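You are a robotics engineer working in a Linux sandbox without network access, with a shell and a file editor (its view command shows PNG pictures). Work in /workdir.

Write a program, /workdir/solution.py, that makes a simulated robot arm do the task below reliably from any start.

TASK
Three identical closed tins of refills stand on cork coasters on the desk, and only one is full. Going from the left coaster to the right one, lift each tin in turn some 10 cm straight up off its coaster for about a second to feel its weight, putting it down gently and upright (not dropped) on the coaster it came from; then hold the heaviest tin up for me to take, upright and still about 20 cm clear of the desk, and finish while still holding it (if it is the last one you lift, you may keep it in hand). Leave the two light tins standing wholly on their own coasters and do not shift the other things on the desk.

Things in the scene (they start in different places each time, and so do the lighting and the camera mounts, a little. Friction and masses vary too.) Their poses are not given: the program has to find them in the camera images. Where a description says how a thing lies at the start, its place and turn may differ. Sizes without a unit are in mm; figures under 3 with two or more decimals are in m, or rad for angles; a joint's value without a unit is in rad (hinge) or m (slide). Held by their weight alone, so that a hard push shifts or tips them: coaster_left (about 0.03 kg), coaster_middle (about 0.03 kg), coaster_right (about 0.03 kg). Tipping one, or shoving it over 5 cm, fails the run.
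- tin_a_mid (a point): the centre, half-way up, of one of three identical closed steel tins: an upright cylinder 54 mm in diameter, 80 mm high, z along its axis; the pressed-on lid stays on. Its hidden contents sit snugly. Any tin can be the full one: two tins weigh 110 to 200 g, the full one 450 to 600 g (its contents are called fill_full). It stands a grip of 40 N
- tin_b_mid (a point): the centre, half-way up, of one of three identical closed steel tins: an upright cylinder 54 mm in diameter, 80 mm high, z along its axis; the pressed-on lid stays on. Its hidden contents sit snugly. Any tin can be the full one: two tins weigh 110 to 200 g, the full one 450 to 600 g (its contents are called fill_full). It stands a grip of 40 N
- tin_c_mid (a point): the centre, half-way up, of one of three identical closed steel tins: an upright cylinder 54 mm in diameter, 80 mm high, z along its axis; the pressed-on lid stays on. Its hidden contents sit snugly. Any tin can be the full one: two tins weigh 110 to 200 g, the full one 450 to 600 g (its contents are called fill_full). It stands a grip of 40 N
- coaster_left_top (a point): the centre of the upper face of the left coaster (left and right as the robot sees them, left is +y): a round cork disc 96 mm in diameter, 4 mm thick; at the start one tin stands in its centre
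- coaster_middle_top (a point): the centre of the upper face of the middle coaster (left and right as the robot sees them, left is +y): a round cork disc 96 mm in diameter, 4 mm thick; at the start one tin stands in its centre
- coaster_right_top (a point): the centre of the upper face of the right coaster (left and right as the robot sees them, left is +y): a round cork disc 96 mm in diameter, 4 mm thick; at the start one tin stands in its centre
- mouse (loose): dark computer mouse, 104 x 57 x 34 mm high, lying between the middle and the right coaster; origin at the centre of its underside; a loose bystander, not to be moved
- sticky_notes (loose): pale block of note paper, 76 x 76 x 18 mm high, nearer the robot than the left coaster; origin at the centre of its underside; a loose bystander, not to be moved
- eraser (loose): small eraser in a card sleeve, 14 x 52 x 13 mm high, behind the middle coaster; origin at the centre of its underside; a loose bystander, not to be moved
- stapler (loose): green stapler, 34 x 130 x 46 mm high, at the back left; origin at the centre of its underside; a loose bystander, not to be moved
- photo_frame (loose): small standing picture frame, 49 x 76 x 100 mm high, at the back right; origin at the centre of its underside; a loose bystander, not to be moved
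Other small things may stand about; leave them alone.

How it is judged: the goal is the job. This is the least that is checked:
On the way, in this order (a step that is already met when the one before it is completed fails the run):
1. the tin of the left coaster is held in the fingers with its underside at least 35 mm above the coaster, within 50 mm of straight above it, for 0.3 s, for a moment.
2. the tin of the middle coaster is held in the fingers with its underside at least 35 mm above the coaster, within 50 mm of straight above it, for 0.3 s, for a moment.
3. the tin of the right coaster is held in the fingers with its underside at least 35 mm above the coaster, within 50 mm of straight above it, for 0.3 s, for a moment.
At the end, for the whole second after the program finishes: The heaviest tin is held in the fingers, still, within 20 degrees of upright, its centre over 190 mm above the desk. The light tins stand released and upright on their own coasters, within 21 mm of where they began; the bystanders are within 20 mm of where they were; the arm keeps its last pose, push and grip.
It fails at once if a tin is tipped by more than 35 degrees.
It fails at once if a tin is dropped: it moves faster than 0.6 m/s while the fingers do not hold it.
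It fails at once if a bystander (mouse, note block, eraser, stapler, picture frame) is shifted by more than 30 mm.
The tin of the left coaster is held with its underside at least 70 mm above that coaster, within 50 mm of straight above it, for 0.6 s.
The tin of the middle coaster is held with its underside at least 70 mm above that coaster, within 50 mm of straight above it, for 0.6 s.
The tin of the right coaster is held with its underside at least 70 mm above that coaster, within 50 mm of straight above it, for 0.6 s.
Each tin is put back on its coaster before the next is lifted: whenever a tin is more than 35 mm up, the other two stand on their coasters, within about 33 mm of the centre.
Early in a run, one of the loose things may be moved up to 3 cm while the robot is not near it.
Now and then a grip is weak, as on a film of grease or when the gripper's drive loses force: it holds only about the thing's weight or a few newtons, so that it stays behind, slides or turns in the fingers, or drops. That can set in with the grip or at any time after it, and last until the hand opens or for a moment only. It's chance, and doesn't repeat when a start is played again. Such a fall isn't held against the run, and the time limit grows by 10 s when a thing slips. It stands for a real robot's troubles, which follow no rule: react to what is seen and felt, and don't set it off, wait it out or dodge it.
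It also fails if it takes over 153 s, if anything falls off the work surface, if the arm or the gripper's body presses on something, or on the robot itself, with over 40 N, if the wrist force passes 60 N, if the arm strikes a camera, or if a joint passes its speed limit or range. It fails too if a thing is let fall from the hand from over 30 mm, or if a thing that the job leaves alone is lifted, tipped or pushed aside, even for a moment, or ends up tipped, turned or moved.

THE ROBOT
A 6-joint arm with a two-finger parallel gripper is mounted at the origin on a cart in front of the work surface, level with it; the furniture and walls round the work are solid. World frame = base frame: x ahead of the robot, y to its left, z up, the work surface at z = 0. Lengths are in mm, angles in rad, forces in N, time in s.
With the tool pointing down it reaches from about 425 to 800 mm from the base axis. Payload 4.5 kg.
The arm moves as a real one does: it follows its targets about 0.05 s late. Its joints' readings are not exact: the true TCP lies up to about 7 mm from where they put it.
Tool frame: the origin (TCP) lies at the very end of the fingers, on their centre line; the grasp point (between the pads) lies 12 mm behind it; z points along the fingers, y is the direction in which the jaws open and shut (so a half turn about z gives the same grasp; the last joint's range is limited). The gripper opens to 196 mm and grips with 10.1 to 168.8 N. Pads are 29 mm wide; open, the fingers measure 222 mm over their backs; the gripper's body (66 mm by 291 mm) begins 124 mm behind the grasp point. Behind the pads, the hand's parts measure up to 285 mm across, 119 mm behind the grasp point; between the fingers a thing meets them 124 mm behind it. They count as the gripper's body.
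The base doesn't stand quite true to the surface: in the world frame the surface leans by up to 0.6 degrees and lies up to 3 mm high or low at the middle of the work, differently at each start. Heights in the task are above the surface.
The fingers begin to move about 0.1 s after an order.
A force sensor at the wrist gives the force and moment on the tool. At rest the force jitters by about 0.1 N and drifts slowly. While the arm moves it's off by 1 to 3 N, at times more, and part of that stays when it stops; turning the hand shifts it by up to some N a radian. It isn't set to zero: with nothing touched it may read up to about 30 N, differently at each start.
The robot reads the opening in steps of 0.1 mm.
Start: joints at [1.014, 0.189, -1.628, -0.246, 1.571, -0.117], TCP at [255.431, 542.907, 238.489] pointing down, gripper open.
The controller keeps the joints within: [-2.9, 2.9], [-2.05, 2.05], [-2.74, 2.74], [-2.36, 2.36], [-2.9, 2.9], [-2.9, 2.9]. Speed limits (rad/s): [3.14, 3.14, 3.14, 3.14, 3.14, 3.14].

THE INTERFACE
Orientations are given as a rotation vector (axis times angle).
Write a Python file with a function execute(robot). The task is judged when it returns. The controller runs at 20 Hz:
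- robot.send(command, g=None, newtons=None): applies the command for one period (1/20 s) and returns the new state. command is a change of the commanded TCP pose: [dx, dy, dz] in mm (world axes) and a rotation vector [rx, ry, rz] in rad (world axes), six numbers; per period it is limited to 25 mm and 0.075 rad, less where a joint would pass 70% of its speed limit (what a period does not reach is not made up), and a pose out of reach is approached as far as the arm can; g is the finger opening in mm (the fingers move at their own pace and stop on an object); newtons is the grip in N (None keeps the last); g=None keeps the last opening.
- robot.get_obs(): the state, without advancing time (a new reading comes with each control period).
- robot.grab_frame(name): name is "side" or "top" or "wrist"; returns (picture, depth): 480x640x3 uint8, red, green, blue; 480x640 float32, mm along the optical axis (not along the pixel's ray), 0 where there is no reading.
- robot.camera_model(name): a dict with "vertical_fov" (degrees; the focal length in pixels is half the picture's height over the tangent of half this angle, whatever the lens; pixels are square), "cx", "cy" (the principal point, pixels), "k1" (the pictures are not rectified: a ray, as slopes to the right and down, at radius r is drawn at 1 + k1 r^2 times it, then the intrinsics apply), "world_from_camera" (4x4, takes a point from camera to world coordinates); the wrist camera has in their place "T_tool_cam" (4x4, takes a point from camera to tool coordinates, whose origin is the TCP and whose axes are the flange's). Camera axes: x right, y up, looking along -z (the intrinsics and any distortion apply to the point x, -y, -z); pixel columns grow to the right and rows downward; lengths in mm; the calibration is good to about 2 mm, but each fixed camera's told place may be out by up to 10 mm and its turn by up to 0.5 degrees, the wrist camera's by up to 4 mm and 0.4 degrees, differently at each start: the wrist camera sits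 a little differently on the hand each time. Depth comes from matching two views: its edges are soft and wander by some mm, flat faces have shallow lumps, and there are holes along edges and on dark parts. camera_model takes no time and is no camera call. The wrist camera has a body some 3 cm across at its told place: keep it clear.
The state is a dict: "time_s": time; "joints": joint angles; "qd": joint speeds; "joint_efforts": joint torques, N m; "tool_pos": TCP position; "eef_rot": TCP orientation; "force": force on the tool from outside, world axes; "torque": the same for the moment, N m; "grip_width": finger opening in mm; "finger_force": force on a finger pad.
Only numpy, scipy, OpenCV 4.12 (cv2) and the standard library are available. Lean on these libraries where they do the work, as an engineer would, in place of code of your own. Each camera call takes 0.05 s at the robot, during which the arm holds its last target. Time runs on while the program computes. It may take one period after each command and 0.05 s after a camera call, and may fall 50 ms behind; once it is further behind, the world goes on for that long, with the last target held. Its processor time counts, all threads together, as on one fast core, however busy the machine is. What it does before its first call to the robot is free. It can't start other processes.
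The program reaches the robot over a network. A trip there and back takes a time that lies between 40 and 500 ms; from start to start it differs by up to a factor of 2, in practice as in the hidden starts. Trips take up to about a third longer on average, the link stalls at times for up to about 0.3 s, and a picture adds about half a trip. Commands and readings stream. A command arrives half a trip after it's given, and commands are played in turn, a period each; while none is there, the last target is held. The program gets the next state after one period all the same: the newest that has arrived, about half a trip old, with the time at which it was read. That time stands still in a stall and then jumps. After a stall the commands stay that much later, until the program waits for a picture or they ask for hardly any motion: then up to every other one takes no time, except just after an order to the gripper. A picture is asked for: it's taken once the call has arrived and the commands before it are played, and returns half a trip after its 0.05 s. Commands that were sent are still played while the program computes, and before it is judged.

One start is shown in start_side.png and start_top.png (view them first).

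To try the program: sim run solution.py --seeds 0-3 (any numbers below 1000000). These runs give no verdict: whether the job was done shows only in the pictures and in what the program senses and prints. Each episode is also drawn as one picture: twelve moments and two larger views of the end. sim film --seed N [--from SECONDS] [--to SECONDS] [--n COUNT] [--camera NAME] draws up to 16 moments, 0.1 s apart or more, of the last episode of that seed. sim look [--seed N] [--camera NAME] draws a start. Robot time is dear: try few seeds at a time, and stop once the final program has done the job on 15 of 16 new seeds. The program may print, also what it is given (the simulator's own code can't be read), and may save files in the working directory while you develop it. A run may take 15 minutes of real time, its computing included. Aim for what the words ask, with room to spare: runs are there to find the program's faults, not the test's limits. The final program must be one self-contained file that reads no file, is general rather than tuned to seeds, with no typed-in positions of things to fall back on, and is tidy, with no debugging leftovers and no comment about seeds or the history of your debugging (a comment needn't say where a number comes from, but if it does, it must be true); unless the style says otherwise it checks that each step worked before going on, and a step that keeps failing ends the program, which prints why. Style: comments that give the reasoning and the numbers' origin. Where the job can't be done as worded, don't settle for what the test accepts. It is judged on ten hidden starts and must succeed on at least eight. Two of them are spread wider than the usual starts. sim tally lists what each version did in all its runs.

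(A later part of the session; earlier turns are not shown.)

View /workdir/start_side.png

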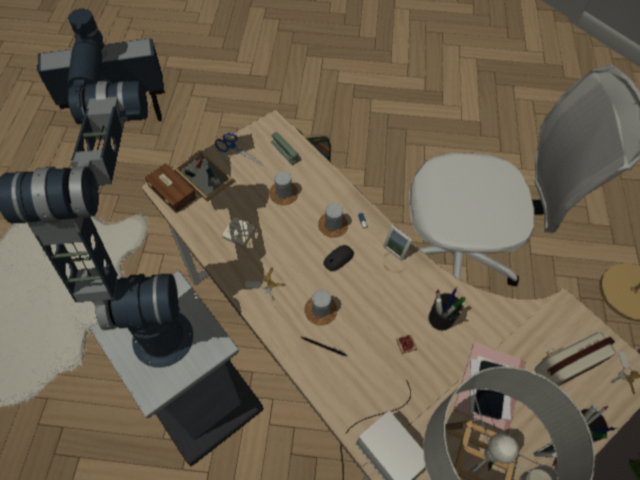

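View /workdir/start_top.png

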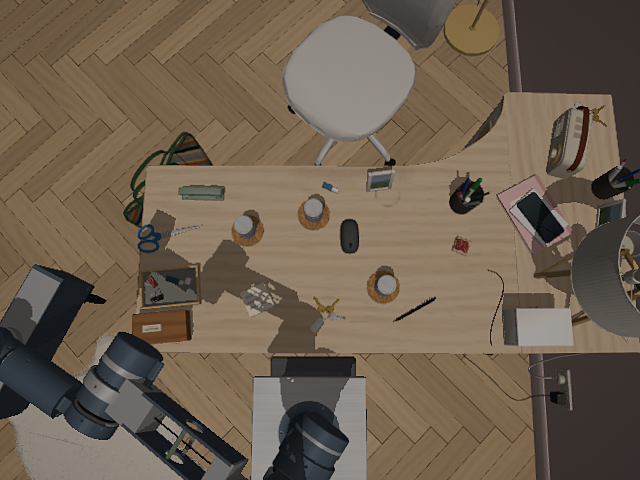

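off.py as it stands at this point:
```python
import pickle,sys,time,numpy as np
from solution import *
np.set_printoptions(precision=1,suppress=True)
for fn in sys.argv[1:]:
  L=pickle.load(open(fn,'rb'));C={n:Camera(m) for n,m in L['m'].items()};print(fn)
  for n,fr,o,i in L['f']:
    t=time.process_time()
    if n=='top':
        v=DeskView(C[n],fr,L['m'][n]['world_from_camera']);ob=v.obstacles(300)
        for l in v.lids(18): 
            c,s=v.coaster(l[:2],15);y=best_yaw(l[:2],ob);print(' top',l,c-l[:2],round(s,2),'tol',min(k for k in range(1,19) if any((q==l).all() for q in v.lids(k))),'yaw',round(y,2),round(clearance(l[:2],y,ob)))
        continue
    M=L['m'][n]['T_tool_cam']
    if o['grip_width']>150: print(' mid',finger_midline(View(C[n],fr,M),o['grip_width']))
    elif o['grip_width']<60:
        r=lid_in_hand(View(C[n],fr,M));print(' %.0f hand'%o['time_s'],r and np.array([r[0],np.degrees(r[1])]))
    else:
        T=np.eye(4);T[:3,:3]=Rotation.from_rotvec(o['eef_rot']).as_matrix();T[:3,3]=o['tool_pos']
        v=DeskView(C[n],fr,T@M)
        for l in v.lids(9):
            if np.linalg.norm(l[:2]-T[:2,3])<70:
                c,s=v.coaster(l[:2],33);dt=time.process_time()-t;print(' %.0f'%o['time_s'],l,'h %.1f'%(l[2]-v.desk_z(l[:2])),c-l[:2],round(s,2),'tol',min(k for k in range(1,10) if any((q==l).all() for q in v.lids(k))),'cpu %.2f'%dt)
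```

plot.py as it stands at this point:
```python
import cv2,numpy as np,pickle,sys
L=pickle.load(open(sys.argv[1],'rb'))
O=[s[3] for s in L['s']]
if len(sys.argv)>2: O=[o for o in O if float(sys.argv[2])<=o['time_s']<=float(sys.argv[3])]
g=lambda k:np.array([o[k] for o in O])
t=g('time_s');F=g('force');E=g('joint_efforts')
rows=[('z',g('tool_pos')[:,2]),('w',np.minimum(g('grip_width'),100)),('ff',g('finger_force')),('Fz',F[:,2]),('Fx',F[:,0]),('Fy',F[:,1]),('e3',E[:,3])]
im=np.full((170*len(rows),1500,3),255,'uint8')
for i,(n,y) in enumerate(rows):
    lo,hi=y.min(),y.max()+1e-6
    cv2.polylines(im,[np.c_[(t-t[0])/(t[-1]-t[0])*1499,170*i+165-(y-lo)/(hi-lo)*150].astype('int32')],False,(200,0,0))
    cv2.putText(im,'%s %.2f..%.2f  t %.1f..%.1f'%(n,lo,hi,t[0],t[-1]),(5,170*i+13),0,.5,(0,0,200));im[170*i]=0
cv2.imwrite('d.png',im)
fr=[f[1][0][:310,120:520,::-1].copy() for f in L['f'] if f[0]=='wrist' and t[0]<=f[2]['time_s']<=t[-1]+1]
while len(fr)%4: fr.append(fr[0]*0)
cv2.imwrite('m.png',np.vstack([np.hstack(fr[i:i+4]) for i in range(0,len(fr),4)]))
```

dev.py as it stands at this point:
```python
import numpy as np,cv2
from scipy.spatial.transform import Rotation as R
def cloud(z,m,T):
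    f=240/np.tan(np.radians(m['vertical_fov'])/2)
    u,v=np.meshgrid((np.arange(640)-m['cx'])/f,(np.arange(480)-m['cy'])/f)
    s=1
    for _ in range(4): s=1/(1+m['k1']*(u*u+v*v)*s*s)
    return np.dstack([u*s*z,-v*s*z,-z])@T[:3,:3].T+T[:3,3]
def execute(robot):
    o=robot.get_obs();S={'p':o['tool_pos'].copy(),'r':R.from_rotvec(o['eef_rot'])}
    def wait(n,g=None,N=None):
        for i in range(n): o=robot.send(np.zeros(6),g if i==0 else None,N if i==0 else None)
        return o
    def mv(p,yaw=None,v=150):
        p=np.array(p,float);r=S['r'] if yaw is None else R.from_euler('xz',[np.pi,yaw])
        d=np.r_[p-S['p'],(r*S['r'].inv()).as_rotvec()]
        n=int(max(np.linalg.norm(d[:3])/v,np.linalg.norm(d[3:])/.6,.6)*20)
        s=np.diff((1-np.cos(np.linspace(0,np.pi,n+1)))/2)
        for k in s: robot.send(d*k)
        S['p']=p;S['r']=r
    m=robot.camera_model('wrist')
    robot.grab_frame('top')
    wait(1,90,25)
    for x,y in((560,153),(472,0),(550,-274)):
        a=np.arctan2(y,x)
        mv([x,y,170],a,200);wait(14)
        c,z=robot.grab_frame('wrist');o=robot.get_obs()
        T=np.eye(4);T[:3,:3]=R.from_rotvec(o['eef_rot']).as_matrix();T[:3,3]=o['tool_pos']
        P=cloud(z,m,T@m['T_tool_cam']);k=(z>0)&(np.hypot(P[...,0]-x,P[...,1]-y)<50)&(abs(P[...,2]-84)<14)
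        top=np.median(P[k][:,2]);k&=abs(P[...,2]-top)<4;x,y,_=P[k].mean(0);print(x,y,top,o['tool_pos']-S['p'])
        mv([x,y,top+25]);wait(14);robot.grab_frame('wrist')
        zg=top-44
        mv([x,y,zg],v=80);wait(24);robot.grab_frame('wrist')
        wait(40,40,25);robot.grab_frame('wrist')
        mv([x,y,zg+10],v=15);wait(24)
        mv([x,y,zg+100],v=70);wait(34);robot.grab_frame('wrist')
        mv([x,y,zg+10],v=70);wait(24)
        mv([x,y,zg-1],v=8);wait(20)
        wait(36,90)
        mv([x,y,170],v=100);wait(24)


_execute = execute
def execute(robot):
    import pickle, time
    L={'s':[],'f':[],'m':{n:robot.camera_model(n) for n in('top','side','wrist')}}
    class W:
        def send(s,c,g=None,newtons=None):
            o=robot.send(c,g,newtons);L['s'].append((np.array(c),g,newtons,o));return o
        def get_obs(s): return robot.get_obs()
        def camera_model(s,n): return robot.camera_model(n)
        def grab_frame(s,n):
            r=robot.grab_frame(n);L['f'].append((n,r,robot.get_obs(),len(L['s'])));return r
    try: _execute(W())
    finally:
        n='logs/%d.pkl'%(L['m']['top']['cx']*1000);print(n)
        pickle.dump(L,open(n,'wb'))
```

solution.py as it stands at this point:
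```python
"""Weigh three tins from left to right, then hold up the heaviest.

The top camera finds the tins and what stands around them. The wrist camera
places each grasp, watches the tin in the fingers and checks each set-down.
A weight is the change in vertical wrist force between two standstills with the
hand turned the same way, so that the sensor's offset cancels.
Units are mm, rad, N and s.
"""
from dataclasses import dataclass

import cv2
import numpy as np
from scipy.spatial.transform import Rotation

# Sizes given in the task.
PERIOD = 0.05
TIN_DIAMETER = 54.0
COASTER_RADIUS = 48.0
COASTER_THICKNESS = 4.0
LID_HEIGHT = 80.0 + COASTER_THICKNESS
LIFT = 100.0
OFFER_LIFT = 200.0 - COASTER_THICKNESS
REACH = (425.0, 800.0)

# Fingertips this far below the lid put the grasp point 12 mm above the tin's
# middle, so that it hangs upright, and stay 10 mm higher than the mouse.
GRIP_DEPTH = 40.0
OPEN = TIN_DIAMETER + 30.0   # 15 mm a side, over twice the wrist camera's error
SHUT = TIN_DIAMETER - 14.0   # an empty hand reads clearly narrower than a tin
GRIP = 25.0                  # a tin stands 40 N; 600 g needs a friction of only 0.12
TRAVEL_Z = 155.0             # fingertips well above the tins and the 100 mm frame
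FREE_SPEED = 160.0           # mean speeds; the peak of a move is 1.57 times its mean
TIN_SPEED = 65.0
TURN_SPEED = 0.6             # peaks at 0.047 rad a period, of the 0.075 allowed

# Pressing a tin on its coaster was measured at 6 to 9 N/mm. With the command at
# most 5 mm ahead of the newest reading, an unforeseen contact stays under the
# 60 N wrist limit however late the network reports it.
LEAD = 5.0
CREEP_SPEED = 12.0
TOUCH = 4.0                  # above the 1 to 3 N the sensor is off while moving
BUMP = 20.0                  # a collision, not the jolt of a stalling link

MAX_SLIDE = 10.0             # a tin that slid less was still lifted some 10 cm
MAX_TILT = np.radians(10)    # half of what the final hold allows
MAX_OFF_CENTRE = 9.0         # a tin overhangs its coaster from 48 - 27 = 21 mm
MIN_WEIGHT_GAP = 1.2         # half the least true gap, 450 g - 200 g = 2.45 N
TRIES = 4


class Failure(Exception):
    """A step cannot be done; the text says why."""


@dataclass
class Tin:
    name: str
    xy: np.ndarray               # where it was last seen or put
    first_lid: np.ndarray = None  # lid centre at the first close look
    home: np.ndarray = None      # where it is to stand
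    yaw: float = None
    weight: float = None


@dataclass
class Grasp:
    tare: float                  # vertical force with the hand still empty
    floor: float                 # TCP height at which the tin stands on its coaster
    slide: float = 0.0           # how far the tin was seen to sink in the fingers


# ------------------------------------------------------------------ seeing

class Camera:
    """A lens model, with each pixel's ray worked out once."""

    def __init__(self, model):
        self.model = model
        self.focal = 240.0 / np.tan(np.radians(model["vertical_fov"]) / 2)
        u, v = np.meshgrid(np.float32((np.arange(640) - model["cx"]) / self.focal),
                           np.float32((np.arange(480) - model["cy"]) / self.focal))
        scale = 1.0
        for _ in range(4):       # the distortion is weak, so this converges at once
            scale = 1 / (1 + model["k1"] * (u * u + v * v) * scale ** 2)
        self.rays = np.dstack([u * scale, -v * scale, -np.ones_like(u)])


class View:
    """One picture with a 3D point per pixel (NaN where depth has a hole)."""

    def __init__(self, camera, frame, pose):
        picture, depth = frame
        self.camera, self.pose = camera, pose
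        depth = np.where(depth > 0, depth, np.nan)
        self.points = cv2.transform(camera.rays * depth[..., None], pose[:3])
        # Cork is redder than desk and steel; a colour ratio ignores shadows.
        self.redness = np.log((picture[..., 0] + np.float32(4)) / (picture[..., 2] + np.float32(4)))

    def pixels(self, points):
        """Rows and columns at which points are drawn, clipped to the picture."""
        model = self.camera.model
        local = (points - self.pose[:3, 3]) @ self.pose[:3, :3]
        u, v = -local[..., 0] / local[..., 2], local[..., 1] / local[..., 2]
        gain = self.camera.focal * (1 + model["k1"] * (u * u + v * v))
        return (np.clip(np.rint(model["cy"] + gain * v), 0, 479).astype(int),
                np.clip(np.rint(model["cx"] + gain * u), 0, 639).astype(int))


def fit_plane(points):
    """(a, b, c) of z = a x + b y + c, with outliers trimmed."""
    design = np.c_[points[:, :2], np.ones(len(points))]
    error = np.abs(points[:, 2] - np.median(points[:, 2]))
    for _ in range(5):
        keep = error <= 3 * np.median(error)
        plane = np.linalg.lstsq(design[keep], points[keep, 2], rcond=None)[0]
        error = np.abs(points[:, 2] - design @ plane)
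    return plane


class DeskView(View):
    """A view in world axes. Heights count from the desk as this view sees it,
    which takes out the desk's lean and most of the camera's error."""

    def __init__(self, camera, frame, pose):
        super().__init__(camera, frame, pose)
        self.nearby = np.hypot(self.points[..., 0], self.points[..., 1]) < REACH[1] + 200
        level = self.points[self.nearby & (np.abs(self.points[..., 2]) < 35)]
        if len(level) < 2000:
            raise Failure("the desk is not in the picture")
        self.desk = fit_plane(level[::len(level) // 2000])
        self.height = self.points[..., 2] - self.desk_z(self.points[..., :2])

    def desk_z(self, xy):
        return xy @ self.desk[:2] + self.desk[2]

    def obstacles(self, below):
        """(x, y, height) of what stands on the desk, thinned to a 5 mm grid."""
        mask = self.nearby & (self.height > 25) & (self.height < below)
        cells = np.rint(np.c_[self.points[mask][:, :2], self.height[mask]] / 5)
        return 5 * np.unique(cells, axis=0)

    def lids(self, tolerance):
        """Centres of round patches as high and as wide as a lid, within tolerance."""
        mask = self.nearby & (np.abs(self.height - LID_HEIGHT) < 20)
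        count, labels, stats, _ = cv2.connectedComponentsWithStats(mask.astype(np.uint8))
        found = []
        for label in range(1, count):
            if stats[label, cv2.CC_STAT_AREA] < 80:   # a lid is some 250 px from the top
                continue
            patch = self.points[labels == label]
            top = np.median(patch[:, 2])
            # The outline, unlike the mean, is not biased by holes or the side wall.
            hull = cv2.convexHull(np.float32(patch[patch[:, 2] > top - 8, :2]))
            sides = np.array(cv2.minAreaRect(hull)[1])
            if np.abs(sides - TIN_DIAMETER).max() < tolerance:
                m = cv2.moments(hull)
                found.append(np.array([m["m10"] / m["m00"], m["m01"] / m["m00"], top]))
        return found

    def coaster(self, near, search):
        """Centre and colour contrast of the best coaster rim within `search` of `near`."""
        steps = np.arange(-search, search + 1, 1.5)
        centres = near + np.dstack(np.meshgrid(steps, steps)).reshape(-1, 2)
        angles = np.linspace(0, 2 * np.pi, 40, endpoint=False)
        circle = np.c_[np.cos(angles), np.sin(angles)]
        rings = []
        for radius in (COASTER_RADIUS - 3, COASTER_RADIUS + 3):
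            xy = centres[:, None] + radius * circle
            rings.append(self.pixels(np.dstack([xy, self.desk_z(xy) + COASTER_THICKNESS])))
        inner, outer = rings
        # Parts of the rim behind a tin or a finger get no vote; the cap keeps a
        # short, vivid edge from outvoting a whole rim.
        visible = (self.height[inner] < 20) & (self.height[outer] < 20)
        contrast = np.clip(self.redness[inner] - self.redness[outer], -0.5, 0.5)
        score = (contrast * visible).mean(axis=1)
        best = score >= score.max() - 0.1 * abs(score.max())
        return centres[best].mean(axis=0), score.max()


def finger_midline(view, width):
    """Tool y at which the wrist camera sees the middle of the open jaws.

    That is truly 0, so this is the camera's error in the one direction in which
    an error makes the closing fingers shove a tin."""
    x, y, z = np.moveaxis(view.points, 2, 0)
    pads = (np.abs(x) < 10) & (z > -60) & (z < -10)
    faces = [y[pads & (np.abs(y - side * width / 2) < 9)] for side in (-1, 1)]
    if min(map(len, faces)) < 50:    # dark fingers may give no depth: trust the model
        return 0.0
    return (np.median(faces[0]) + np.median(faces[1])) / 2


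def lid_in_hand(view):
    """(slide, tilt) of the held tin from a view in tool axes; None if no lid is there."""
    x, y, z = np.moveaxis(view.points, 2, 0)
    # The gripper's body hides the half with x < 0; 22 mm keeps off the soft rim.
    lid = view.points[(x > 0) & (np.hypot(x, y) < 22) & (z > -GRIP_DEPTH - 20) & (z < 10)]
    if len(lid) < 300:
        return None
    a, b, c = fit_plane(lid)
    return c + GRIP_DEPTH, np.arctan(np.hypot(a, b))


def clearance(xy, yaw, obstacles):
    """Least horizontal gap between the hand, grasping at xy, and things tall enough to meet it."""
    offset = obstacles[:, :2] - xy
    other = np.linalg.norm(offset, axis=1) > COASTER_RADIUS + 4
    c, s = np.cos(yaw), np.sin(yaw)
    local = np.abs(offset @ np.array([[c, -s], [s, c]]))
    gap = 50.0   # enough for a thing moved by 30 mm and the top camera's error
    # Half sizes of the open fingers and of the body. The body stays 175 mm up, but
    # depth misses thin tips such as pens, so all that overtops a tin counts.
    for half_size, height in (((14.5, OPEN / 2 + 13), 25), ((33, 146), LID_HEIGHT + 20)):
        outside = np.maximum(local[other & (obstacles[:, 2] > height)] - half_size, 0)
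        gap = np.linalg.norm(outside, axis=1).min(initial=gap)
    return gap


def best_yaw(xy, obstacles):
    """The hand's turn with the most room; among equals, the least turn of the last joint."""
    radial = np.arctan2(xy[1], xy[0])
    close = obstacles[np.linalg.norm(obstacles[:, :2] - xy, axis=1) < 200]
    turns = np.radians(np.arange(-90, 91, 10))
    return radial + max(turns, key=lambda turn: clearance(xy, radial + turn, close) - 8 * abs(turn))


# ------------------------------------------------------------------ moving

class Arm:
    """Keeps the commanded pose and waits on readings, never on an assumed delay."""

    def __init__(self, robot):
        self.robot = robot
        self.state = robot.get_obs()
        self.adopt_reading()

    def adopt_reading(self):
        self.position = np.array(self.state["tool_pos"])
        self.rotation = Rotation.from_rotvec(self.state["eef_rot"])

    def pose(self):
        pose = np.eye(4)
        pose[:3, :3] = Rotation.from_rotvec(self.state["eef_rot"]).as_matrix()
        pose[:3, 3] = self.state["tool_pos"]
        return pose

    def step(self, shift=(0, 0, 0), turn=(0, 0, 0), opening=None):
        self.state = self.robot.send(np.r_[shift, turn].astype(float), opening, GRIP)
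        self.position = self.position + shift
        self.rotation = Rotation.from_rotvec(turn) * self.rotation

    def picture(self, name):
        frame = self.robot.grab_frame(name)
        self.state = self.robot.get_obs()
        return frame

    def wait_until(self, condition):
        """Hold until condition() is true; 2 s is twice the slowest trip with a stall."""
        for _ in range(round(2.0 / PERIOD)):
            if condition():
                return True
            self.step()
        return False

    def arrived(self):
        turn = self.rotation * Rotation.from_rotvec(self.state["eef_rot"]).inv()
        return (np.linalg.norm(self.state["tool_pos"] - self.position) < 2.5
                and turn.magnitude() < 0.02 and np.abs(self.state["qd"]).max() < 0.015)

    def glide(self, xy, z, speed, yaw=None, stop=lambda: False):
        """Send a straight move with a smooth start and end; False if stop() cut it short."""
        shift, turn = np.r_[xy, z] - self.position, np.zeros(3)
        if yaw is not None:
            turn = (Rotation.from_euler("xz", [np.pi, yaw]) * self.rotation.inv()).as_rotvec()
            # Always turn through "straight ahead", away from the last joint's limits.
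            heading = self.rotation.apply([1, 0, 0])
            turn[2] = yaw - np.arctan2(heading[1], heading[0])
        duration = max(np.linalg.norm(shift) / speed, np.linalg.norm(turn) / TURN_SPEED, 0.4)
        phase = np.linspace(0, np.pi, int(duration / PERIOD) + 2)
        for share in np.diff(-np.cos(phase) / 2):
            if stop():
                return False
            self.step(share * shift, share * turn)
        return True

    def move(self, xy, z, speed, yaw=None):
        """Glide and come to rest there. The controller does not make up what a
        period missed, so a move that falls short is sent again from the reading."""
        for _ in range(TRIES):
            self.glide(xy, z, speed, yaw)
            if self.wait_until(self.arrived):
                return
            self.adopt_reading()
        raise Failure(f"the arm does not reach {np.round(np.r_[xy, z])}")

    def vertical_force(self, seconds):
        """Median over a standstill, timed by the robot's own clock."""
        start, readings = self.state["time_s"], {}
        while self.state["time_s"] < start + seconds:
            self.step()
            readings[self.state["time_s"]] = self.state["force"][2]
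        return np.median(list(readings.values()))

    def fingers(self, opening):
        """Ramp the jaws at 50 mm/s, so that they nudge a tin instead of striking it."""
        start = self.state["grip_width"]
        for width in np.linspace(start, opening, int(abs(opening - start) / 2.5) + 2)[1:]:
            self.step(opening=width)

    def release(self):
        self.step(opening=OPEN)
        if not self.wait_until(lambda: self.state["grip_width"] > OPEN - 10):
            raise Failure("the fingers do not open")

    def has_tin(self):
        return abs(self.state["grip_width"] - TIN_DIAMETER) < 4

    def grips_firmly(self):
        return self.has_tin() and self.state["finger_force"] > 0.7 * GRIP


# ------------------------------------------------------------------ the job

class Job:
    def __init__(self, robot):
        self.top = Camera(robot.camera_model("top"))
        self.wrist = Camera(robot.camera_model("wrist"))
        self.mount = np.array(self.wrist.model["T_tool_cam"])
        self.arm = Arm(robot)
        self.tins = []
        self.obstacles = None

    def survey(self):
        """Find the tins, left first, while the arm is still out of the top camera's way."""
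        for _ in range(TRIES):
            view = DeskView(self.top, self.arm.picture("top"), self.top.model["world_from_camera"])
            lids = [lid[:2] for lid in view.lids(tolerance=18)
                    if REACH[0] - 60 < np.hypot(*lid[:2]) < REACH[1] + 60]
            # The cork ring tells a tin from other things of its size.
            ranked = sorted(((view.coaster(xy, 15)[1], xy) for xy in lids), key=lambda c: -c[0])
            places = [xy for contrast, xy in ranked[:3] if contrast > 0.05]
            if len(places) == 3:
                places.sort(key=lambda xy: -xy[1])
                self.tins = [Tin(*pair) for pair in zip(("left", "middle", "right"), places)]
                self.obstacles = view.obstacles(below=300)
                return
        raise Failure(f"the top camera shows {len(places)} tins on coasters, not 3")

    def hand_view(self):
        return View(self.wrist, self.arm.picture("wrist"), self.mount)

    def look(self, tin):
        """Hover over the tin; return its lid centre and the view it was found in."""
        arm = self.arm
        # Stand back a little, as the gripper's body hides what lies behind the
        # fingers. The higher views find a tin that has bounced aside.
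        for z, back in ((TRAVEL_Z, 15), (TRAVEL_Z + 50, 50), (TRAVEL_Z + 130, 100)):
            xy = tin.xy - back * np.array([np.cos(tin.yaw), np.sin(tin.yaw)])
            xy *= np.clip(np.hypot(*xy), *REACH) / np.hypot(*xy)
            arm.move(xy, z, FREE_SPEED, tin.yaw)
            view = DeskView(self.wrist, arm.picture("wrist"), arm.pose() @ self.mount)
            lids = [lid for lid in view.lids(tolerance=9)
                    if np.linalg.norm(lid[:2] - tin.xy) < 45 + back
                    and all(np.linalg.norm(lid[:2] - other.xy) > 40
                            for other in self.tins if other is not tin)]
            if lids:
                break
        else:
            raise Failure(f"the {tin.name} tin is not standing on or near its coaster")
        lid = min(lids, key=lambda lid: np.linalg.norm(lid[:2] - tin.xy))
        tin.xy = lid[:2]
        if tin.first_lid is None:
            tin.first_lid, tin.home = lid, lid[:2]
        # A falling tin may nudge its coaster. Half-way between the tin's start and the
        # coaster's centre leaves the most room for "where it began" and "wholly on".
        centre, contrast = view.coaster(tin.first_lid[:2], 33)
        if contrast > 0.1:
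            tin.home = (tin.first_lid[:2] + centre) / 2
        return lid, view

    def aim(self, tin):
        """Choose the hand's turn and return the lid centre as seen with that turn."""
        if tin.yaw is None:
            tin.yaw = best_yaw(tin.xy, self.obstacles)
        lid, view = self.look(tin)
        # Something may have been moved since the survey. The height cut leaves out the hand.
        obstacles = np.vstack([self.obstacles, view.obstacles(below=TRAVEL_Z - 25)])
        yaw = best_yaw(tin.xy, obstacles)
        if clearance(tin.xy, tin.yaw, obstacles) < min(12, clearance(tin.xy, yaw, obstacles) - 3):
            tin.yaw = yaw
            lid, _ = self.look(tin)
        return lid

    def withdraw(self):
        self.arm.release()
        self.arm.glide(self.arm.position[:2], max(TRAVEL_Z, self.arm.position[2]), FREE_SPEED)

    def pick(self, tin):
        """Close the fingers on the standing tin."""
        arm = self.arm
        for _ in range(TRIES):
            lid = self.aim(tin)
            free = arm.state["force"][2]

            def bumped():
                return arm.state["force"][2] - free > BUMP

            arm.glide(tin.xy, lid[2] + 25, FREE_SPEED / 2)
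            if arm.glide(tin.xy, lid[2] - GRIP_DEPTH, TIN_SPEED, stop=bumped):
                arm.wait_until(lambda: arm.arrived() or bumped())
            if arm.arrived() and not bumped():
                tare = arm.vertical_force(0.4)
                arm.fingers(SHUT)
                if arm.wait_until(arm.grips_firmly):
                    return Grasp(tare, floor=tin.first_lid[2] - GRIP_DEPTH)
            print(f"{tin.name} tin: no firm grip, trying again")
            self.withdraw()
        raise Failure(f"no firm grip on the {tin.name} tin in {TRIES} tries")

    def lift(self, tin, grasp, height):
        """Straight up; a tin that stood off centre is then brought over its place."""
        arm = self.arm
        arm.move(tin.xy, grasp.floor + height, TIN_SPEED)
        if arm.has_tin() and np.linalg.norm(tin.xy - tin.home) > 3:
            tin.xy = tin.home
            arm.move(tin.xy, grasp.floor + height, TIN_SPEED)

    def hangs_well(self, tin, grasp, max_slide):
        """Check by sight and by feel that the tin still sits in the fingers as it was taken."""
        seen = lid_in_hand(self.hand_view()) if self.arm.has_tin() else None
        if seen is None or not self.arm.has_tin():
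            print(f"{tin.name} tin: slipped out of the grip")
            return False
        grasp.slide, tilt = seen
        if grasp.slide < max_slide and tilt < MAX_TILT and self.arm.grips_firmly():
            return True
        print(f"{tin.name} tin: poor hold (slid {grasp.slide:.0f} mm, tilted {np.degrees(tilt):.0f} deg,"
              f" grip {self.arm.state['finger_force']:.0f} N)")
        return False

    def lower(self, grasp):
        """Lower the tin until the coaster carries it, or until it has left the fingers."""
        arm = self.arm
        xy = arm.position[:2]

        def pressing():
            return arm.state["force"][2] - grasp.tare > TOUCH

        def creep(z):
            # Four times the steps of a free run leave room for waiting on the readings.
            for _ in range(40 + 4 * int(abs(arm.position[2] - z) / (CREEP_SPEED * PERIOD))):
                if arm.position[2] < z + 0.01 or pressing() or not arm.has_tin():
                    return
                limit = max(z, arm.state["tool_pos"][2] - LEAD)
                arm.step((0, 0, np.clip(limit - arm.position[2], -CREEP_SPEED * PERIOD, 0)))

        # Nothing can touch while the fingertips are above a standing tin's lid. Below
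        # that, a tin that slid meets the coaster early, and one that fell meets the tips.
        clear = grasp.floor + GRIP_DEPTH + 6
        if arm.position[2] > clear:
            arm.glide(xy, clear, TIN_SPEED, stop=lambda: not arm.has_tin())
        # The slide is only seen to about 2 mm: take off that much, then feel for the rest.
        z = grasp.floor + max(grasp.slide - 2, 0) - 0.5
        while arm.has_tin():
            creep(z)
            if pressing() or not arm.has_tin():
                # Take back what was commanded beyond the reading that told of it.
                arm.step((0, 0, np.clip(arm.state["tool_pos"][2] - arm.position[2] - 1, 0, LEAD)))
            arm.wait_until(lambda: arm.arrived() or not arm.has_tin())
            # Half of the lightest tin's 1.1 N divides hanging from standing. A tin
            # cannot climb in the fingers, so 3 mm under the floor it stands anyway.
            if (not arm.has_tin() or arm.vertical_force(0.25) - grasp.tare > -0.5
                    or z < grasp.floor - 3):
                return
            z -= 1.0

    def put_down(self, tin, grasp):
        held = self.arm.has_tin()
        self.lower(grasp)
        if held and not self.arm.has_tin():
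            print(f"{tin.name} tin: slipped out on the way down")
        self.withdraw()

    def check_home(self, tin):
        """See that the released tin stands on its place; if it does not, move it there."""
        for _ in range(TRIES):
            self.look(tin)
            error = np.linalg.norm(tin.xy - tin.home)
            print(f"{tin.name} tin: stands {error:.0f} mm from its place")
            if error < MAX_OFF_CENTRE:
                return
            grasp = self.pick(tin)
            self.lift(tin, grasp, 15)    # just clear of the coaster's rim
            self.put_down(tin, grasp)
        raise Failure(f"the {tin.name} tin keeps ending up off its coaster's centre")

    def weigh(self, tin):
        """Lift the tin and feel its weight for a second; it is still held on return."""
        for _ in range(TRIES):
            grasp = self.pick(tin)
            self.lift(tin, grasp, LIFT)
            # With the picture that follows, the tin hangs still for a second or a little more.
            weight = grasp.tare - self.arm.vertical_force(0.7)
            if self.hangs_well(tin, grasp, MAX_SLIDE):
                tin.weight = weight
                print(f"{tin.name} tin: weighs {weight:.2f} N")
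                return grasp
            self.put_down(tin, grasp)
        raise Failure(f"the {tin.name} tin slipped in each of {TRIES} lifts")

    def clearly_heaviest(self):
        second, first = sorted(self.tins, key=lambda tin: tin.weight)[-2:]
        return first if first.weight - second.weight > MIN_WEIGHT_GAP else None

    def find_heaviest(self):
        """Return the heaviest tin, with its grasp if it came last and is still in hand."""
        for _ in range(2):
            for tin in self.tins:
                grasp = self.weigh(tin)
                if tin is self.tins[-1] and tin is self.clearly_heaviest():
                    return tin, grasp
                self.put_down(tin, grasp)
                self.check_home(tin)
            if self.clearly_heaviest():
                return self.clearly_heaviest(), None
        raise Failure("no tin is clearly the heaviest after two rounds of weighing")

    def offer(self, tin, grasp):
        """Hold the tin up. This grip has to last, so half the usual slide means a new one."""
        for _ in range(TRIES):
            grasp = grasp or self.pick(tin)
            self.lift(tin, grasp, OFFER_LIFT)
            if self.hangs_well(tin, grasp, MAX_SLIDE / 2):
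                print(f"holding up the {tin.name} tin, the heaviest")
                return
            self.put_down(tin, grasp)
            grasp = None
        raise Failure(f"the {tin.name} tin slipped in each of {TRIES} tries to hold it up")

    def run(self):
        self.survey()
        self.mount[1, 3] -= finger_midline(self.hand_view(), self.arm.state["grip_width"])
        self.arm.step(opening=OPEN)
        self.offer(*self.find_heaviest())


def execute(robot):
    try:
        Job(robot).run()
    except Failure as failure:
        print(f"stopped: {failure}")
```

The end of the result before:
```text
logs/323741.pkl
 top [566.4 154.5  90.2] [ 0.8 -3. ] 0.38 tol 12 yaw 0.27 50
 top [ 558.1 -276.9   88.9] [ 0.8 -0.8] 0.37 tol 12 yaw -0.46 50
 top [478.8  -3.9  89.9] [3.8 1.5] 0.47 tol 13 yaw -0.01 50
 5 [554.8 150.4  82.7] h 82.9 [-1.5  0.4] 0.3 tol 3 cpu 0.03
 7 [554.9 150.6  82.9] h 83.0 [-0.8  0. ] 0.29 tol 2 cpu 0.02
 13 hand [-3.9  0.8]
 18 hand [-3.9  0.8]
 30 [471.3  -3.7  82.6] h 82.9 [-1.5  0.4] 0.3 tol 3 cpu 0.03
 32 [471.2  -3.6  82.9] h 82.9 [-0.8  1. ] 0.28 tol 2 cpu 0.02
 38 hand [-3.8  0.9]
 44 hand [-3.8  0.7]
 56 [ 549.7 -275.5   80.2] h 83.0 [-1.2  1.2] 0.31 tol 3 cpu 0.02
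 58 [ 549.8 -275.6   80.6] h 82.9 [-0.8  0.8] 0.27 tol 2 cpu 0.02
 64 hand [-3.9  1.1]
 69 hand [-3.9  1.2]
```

```bash
cd /workdir; python3 - <<'E'
s=open('solution.py').read()
s=s.replace("""            lids = [lid[:2] for lid in view.lids(tolerance=18)""","""            # From this far, soft depth edges make a lid look some 12 mm too wide.
            lids = [lid[:2] for lid in view.lids(tolerance=26)""")
open('solution.py','w').write(s)
E
grep -n "tolerance=" solution.py; cat solution.py wrap.txt > dev.py; sim run dev.py --seeds 2-5
```

```text
338:            lids = [lid[:2] for lid in view.lids(tolerance=26)
363:            lids = [lid for lid in view.lids(tolerance=9)
seed 2: ran (73.18 s, 0.11 s of it while the program computed)
  peaks (forces smoothed over 0.04 s; joint_speed as a share of its limit): {'wrist_N': 17.45, 'joint_speed': 0.33}
  printed:
    left tin: weighs 5.19 N
    left tin: stands 3 mm from its place
    middle tin: weighs 1.88 N
    middle tin: stands 1 mm from its place
    right tin: weighs 1.83 N
    right tin: stands 1 mm from its place
    holding up the left tin, the heaviest
    logs/323741.pkl
seed 3: ran (92.84 s, 0.08 s of it while the program computed)
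  peaks (forces smoothed over 0.04 s; joint_speed as a share of its limit): {'wrist_N': 20.83, 'joint_speed': 0.29}
  printed:
    left tin: weighs 1.40 N
    left tin: stands 1 mm from its place
    middle tin: weighs 5.64 N
    middle tin: stands 2 mm from its place
    right tin: weighs 1.49 N
    right tin: stands 1 mm from its place
    holding up the middle tin, the heaviest
    logs/323741.pkl
seed 4: ran (93.23 s, 0.08 s of it while the program computed)
  peaks (forces smoothed over 0.04 s; joint_speed as a share of its limit): {'wrist_N': 16.76, 'joint_speed': 0.32}
  printed:
    left tin: slipped out of the grip
    left tin: weighs 5.42 N
    left tin: stands 2 mm from its place
    middle tin: weighs 1.62 N
    middle tin: stands 1 mm from its place
    right tin: weighs 1.69 N
    right tin: stands 1 mm from its place
    left tin: slipped out of the grip
    holding up the left tin, the heaviest
    logs/323741.pkl
seed 5: ran (85.9 s, 0.06 s of it while the program computed)
  peaks (forces smoothed over 0.04 s; joint_speed as a share of its limit): {'wrist_N': 16.25, 'joint_speed': 0.29}
  printed:
    left tin: weighs 5.78 N
    left tin: stands 2 mm from its place
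    middle tin: weighs 1.47 N
    middle tin: stands 2 mm from its place
    right tin: weighs 1.77 N
    right tin: stands 1 mm from its place
    holding up the left tin, the heaviest
    logs/323741.pkl
seed 2 drawn, picture: /workdir/pics/film_6_2.png
seed 3 drawn, picture: /workdir/pics/film_6_3.png
seed 4 drawn, picture: /workdir/pics/film_6_4.png
seed 5 drawn, picture: /workdir/pics/film_6_5.png
4 run
```

```bash
cd /workdir; sed -i "s/L\['m'\]\['top'\]\['cx'\]\*1000/abs(L['m']['top']['world_from_camera'][0,3])*1000/" wrap.txt; python3 off.py logs/323741.pkl; python3 plot.py logs/323741.pkl; sim film --seed 4 --from 6 --to 21 --n 16 --camera wrist
```

View /workdir/d.png

View /workdir/pics/film_6_4.png

```text
logs/323741.pkl
 top [ 666.4 -465.6   79.8] [-15.   12.8] 0.07 tol 17 yaw -1.13 12
 top [492.7 -26.7  82.7] [-2.  -0.4] 0.44 tol 14 yaw -0.05 50
 top [ 477.  -375.6   80.3] [ 2.2 -3.8] 0.38 tol 10 yaw -0.67 50
 mid -0.7868881
 5 [517.5 124.7  75.7] h 83.6 [-1.5 -0.7] 0.38 tol 2 cpu 0.02
 14 [517.3 124.5  75.6] h 83.5 [-2.3  0. ] 0.37 tol 4 cpu 0.02
 21 hand [-0.8  1.2]
 31 [518.3 124.7  75.6] h 83.6 [-2.8 -0.5] 0.38 tol 4 cpu 0.02
 33 [495.4 -29.6  76.2] h 83.5 [-1.7  0.2] 0.38 tol 2 cpu 0.02
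 40 hand [-1.1  1.2]
 50 [495.4 -29.1  76.3] h 83.5 [-2.2 -0. ] 0.38 tol 3 cpu 0.02
 53 [ 489.  -381.9   76.1] h 83.5 [-1.3 -0.2] 0.36 tol 3 cpu 0.02
 60 hand [-0.9  0.9]
 70 [ 489.4 -382.1   76.2] h 83.5 [-2.5  1. ] 0.35 tol 4 cpu 0.02
 74 [518.4 124.6  75.7] h 83.6 [-3.2 -0.2] 0.38 tol 3 cpu 0.02
 84 [518.3 124.3  75.5] h 83.5 [-2.6  0. ] 0.39 tol 3 cpu 0.02
 92 hand [-0.9  0.9]
picture: /workdir/pics/part_0_4.png
```

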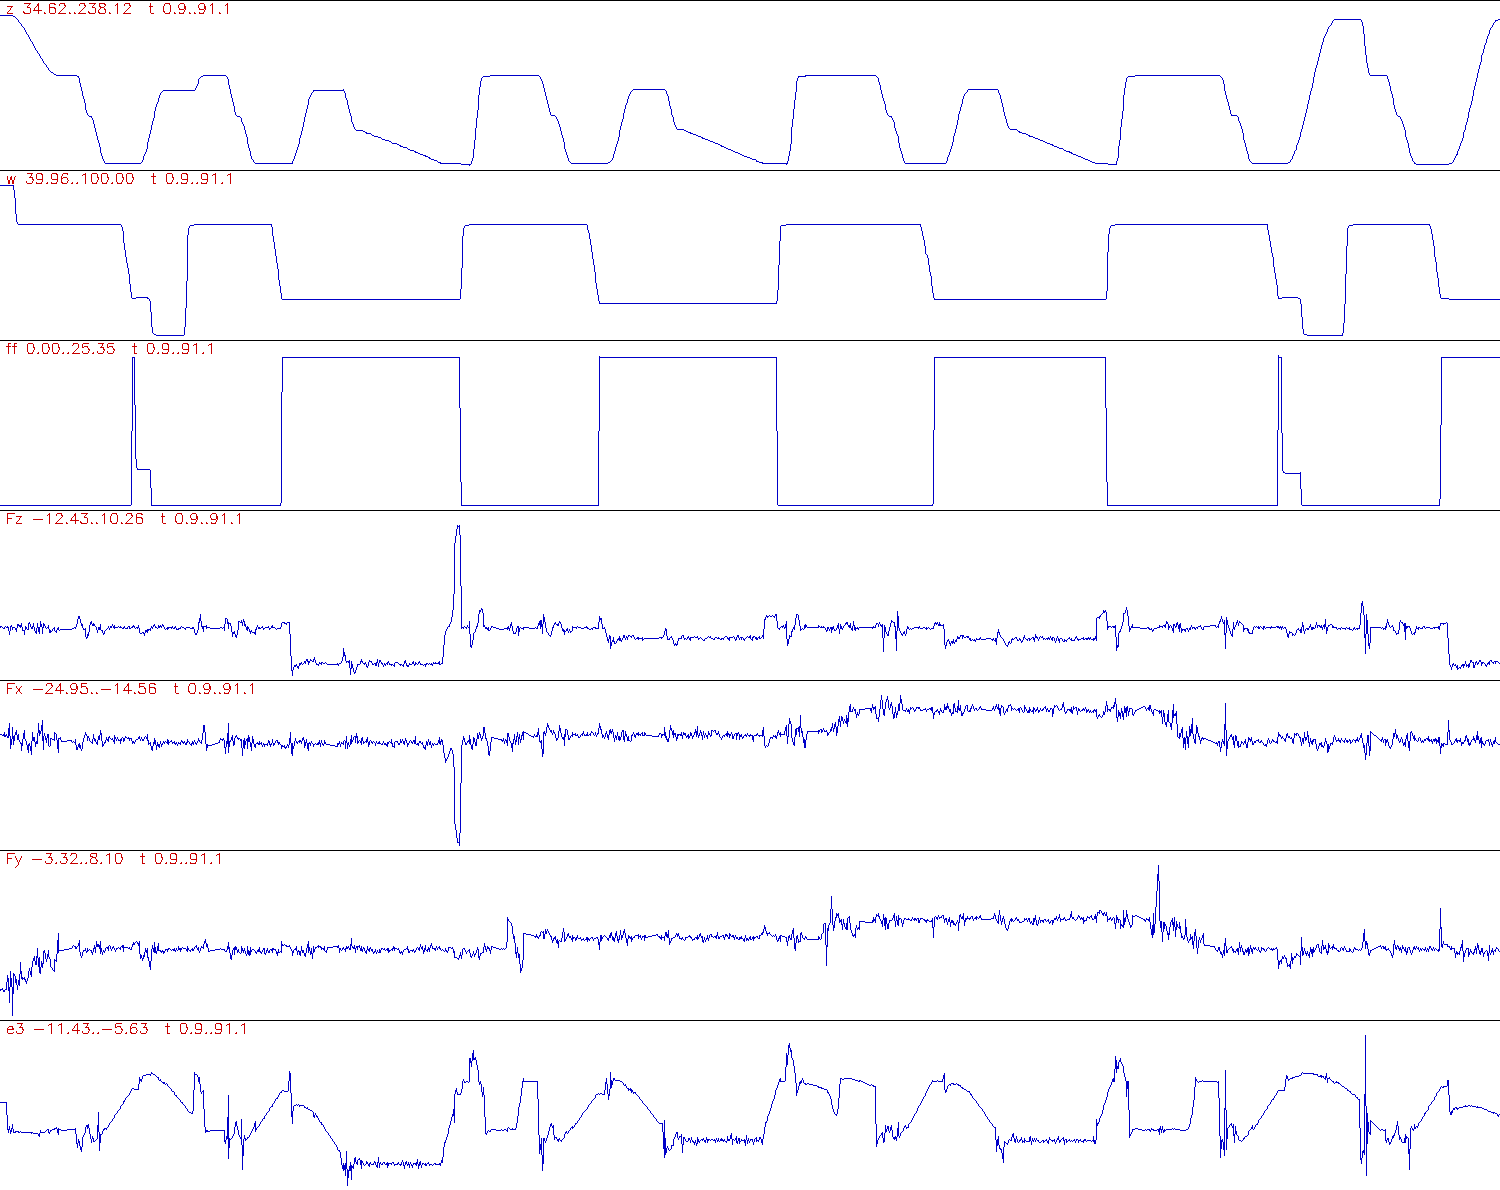

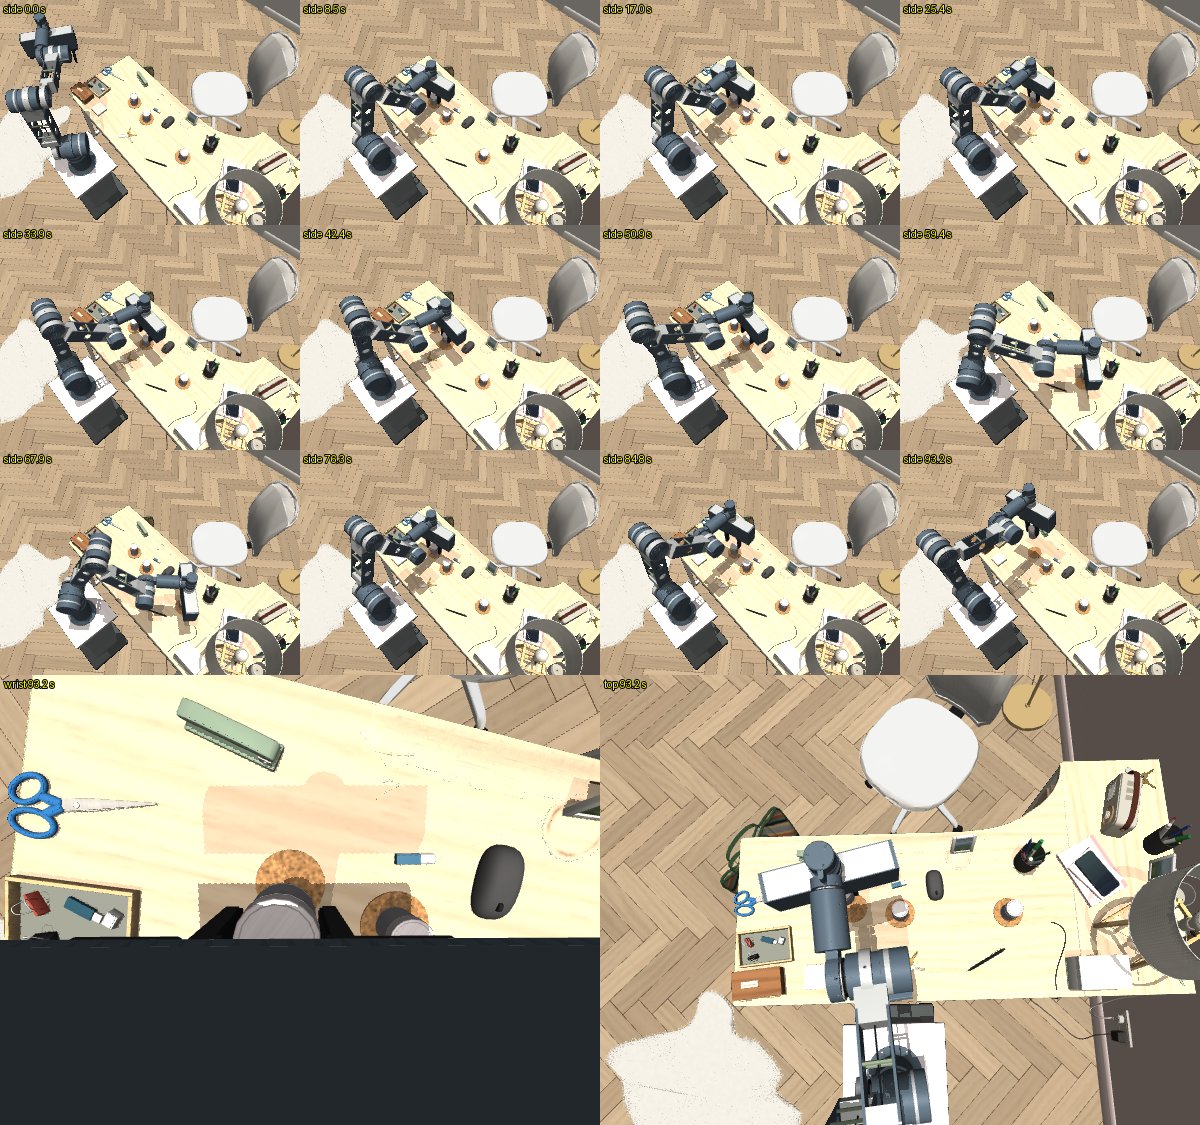

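```bash
cd /workdir; sed -i 's/v.lids(18)/v.lids(30)/; s/range(1,19)/range(1,31)/' off.py; python3 off.py logs/323741.pkl | grep top; python3 - <<'E'
import pickle,numpy as np
L=pickle.load(open('logs/323741.pkl','rb'));z=238.0
for c,g,n,o in L['s']:
    z+=c[2]
    if 27.2<o['time_s']<28.8 or 8.7<o['time_s']<10.2: print('%.2f cmd %.2f z %.2f F %.1f w %.1f ff %.1f'%(o['time_s'],z,o['tool_pos'][2],o['force'][2],o['grip_width'],o['finger_force']))
from solution import *
v=DeskView(Camera(L['m']['top']),L['f'][0][1],L['m']['top']['world_from_camera'])
im=cv2.applyColorMap(np.clip(np.nan_to_num(v.height+20)*2,0,255).astype('uint8'),cv2.COLORMAP_TURBO)
cv2.imwrite('d.png',cv2.resize(im[160:300,230:500],None,fx=4,fy=4,interpolation=0))
E
```

View /workdir/d.png

```text
 top [ 666.4 -465.6   79.8] [-15.   12.8] 0.07 tol 17 yaw -1.13 12
 top [ 635.3 -428.2   79. ] [ 12. -15.] 0.04 tol 20 yaw -0.77 18
 top [509.8 128.   81.7] [ 3.2 -0.2] 0.42 tol 19 yaw 0.25 50
 top [492.7 -26.7  82.7] [-2.  -0.4] 0.44 tol 14 yaw -0.05 50
 top [ 477.  -375.6   80.3] [ 2.2 -3.8] 0.38 tol 10 yaw -0.67 50
8.74 cmd 35.71 z 36.07 F -5.4 w 59.4 ff 0.0
8.82 cmd 35.71 z 36.06 F -5.2 w 55.5 ff 0.0
8.88 cmd 35.71 z 36.05 F -5.3 w 54.4 ff 25.0
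8.91 cmd 35.97 z 36.04 F -5.0 w 54.4 ff 25.0
8.96 cmd 36.74 z 36.06 F -5.0 w 54.4 ff 25.0
9.02 cmd 38.01 z 36.07 F -5.1 w 54.4 ff 25.0
9.07 cmd 39.76 z 36.07 F -5.3 w 54.7 ff 9.0
9.11 cmd 42.00 z 36.07 F -5.3 w 54.8 ff 6.5
9.18 cmd 44.67 z 36.05 F -5.3 w 54.8 ff 6.0
9.22 cmd 47.77 z 36.04 F -5.0 w 54.8 ff 6.0
9.28 cmd 51.26 z 36.09 F -5.7 w 54.8 ff 6.0
9.32 cmd 55.11 z 36.32 F -5.9 w 54.8 ff 6.0
9.38 cmd 59.26 z 37.19 F -6.2 w 54.8 ff 6.0
9.43 cmd 63.69 z 38.37 F -6.2 w 54.8 ff 6.0
9.46 cmd 68.35 z 39.58 F -6.0 w 54.8 ff 6.0
9.51 cmd 73.18 z 41.89 F -6.1 w 54.8 ff 6.0
9.56 cmd 78.14 z 44.61 F -5.9 w 54.8 ff 6.0
9.61 cmd 83.18 z 47.75 F -6.5 w 54.8 ff 6.0
9.64 cmd 88.25 z 50.08 F -5.7 w 54.8 ff 6.0
9.69 cmd 93.28 z 53.81 F -5.8 w 54.8 ff 6.0
9.75 cmd 98.25 z 58.61 F -5.6 w 54.8 ff 6.0
9.79 cmd 103.08 z 62.27 F -5.8 w 54.8 ff 6.0
9.81 cmd 107.73 z 63.77 F -5.9 w 54.7 ff 6.0
9.86 cmd 112.16 z 68.42 F -5.5 w 54.6 ff 6.0
9.97 cmd 116.32 z 79.05 F -5.6 w 53.4 ff 5.9
10.03 cmd 120.16 z 85.00 F -5.0 w 45.1 ff 0.0
10.08 cmd 123.65 z 90.97 F -5.5 w 41.5 ff 0.0
10.13 cmd 126.75 z 96.04 F -5.1 w 40.5 ff 0.0
10.18 cmd 129.43 z 100.15 F -4.8 w 40.2 ff 0.0
27.24 cmd 35.33 z 39.33 F -10.6 w 54.3 ff 25.0
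27.30 cmd 35.21 z 38.64 F -10.7 w 54.3 ff 25.0
27.35 cmd 35.21 z 38.01 F -10.4 w 54.3 ff 25.0
27.38 cmd 35.21 z 37.66 F -10.9 w 54.3 ff 25.0
27.39 cmd 35.21 z 37.57 F -10.8 w 54.3 ff 25.0
27.44 cmd 35.21 z 37.08 F -10.9 w 54.3 ff 25.0
27.50 cmd 35.21 z 36.58 F -10.6 w 54.3 ff 25.0
27.55 cmd 35.21 z 36.28 F -10.7 w 54.3 ff 25.0
27.64 cmd 35.21 z 36.16 F -6.9 w 54.3 ff 25.0
27.69 cmd 35.21 z 36.15 F -6.0 w 54.3 ff 25.0
27.74 cmd 35.21 z 36.16 F -6.0 w 54.3 ff 25.0
27.78 cmd 35.21 z 36.14 F -5.6 w 54.3 ff 25.0
27.83 cmd 35.21 z 36.14 F -5.2 w 54.3 ff 25.0
27.88 cmd 34.61 z 36.14 F -5.1 w 54.3 ff 25.0
27.93 cmd 34.21 z 36.15 F -5.1 w 54.3 ff 25.0
27.98 cmd 34.21 z 36.14 F -5.1 w 54.3 ff 25.0
28.02 cmd 34.21 z 36.17 F -4.5 w 54.3 ff 25.0
28.07 cmd 34.21 z 36.13 F -4.4 w 54.3 ff 25.0
28.12 cmd 34.21 z 36.12 F -2.9 w 54.3 ff 25.0
28.18 cmd 34.21 z 36.11 F -2.3 w 54.3 ff 25.0
28.20 cmd 34.21 z 36.13 F -2.2 w 54.3 ff 25.0
28.23 cmd 34.21 z 36.08 F 1.7 w 54.3 ff 25.0
28.28 cmd 34.21 z 36.05 F 7.0 w 54.3 ff 25.0
28.38 cmd 34.21 z 36.02 F 9.1 w 54.3 ff 25.0
28.43 cmd 34.21 z 36.04 F 10.3 w 54.3 ff 25.0
28.48 cmd 34.21 z 36.03 F 10.1 w 54.3 ff 25.0
28.53 cmd 34.21 z 36.01 F 10.0 w 54.3 ff 25.0
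28.57 cmd 34.21 z 36.03 F 10.1 w 54.3 ff 25.0
28.62 cmd 34.21 z 36.03 F 7.5 w 54.6 ff 8.1
28.68 cmd 34.21 z 35.36 F -5.3 w 61.8 ff 0.0
28.73 cmd 34.21 z 35.03 F -5.3 w 71.4 ff 0.0
28.77 cmd 34.21 z 34.92 F -5.2 w 77.6 ff 0.0
```

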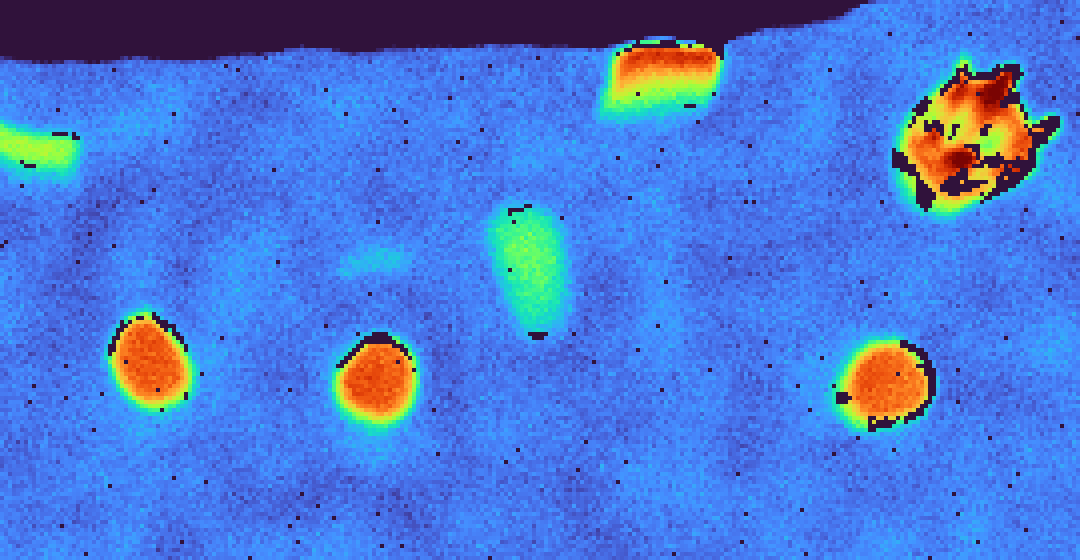

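```bash
cd /workdir; cat solution.py > p3.py; cat >> p3.py <<'E'

def execute(robot):
    j=Job(robot);j.survey();a=j.arm;a.step(opening=OPEN)
    t=j.tins[0];g=j.pick(t)
    for i in range(14):
        a.step((0,0,-.5));a.vertical_force(.7);f=a.vertical_force(.2)-g.tare
        print('%.1f %.2f %.1f'%(a.position[2],a.state['tool_pos'][2],f),a.state['force'].round())
        if f>42: break
    j.withdraw();t=j.tins[2];t.yaw=best_yaw(t.xy,j.obstacles);print(t.xy,t.yaw,clearance(t.xy,t.yaw,j.obstacles))
    a.move(np.array([560,-385.]),260,FREE_SPEED,-.6)
    v=DeskView(j.wrist,a.picture('wrist'),a.pose()@j.mount);o=v.obstacles(240);print(o[np.argsort(o[:,2])[-5:]])
E
sim run p3.py --seeds 5
```

```text
seed 5: ran (31.16 s)
  peaks (forces smoothed over 0.04 s; joint_speed as a share of its limit): {'wrist_N': 46.65, 'joint_speed': 0.22}
  printed:
    37.9 38.73 0.3 [  4. -17.  -2.]
    37.4 38.68 8.2 [  2. -17.   5.]
    36.9 38.66 11.4 [  0. -18.   8.]
    36.4 38.65 14.3 [ -1. -19.  11.]
    35.9 38.60 16.6 [ -2. -19.  13.]
    35.4 38.57 19.8 [ -3. -19.  16.]
    34.9 38.55 22.3 [ -4. -20.  19.]
    34.4 38.54 26.1 [ -5. -20.  23.]
    33.9 38.50 28.3 [ -5. -21.  25.]
    33.4 38.49 31.8 [ -7. -21.  28.]
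    32.9 38.48 35.3 [ -8. -21.  32.]
    32.4 38.45 37.5 [ -8. -21.  34.]
    31.9 38.40 40.9 [-10. -22.  37.]
    31.4 38.35 43.5 [-11. -22.  40.]
    [ 605.98215162 -325.00542159] -0.6668191294840615 43.61345532244241
    [[ 520. -415.  235.]
     [ 540. -430.  235.]
     [ 605. -330.  235.]
     [ 605. -340.  240.]
     [ 540. -425.  240.]]
seed 5 drawn, picture: /workdir/pics/film_7_5.png
1 run
```

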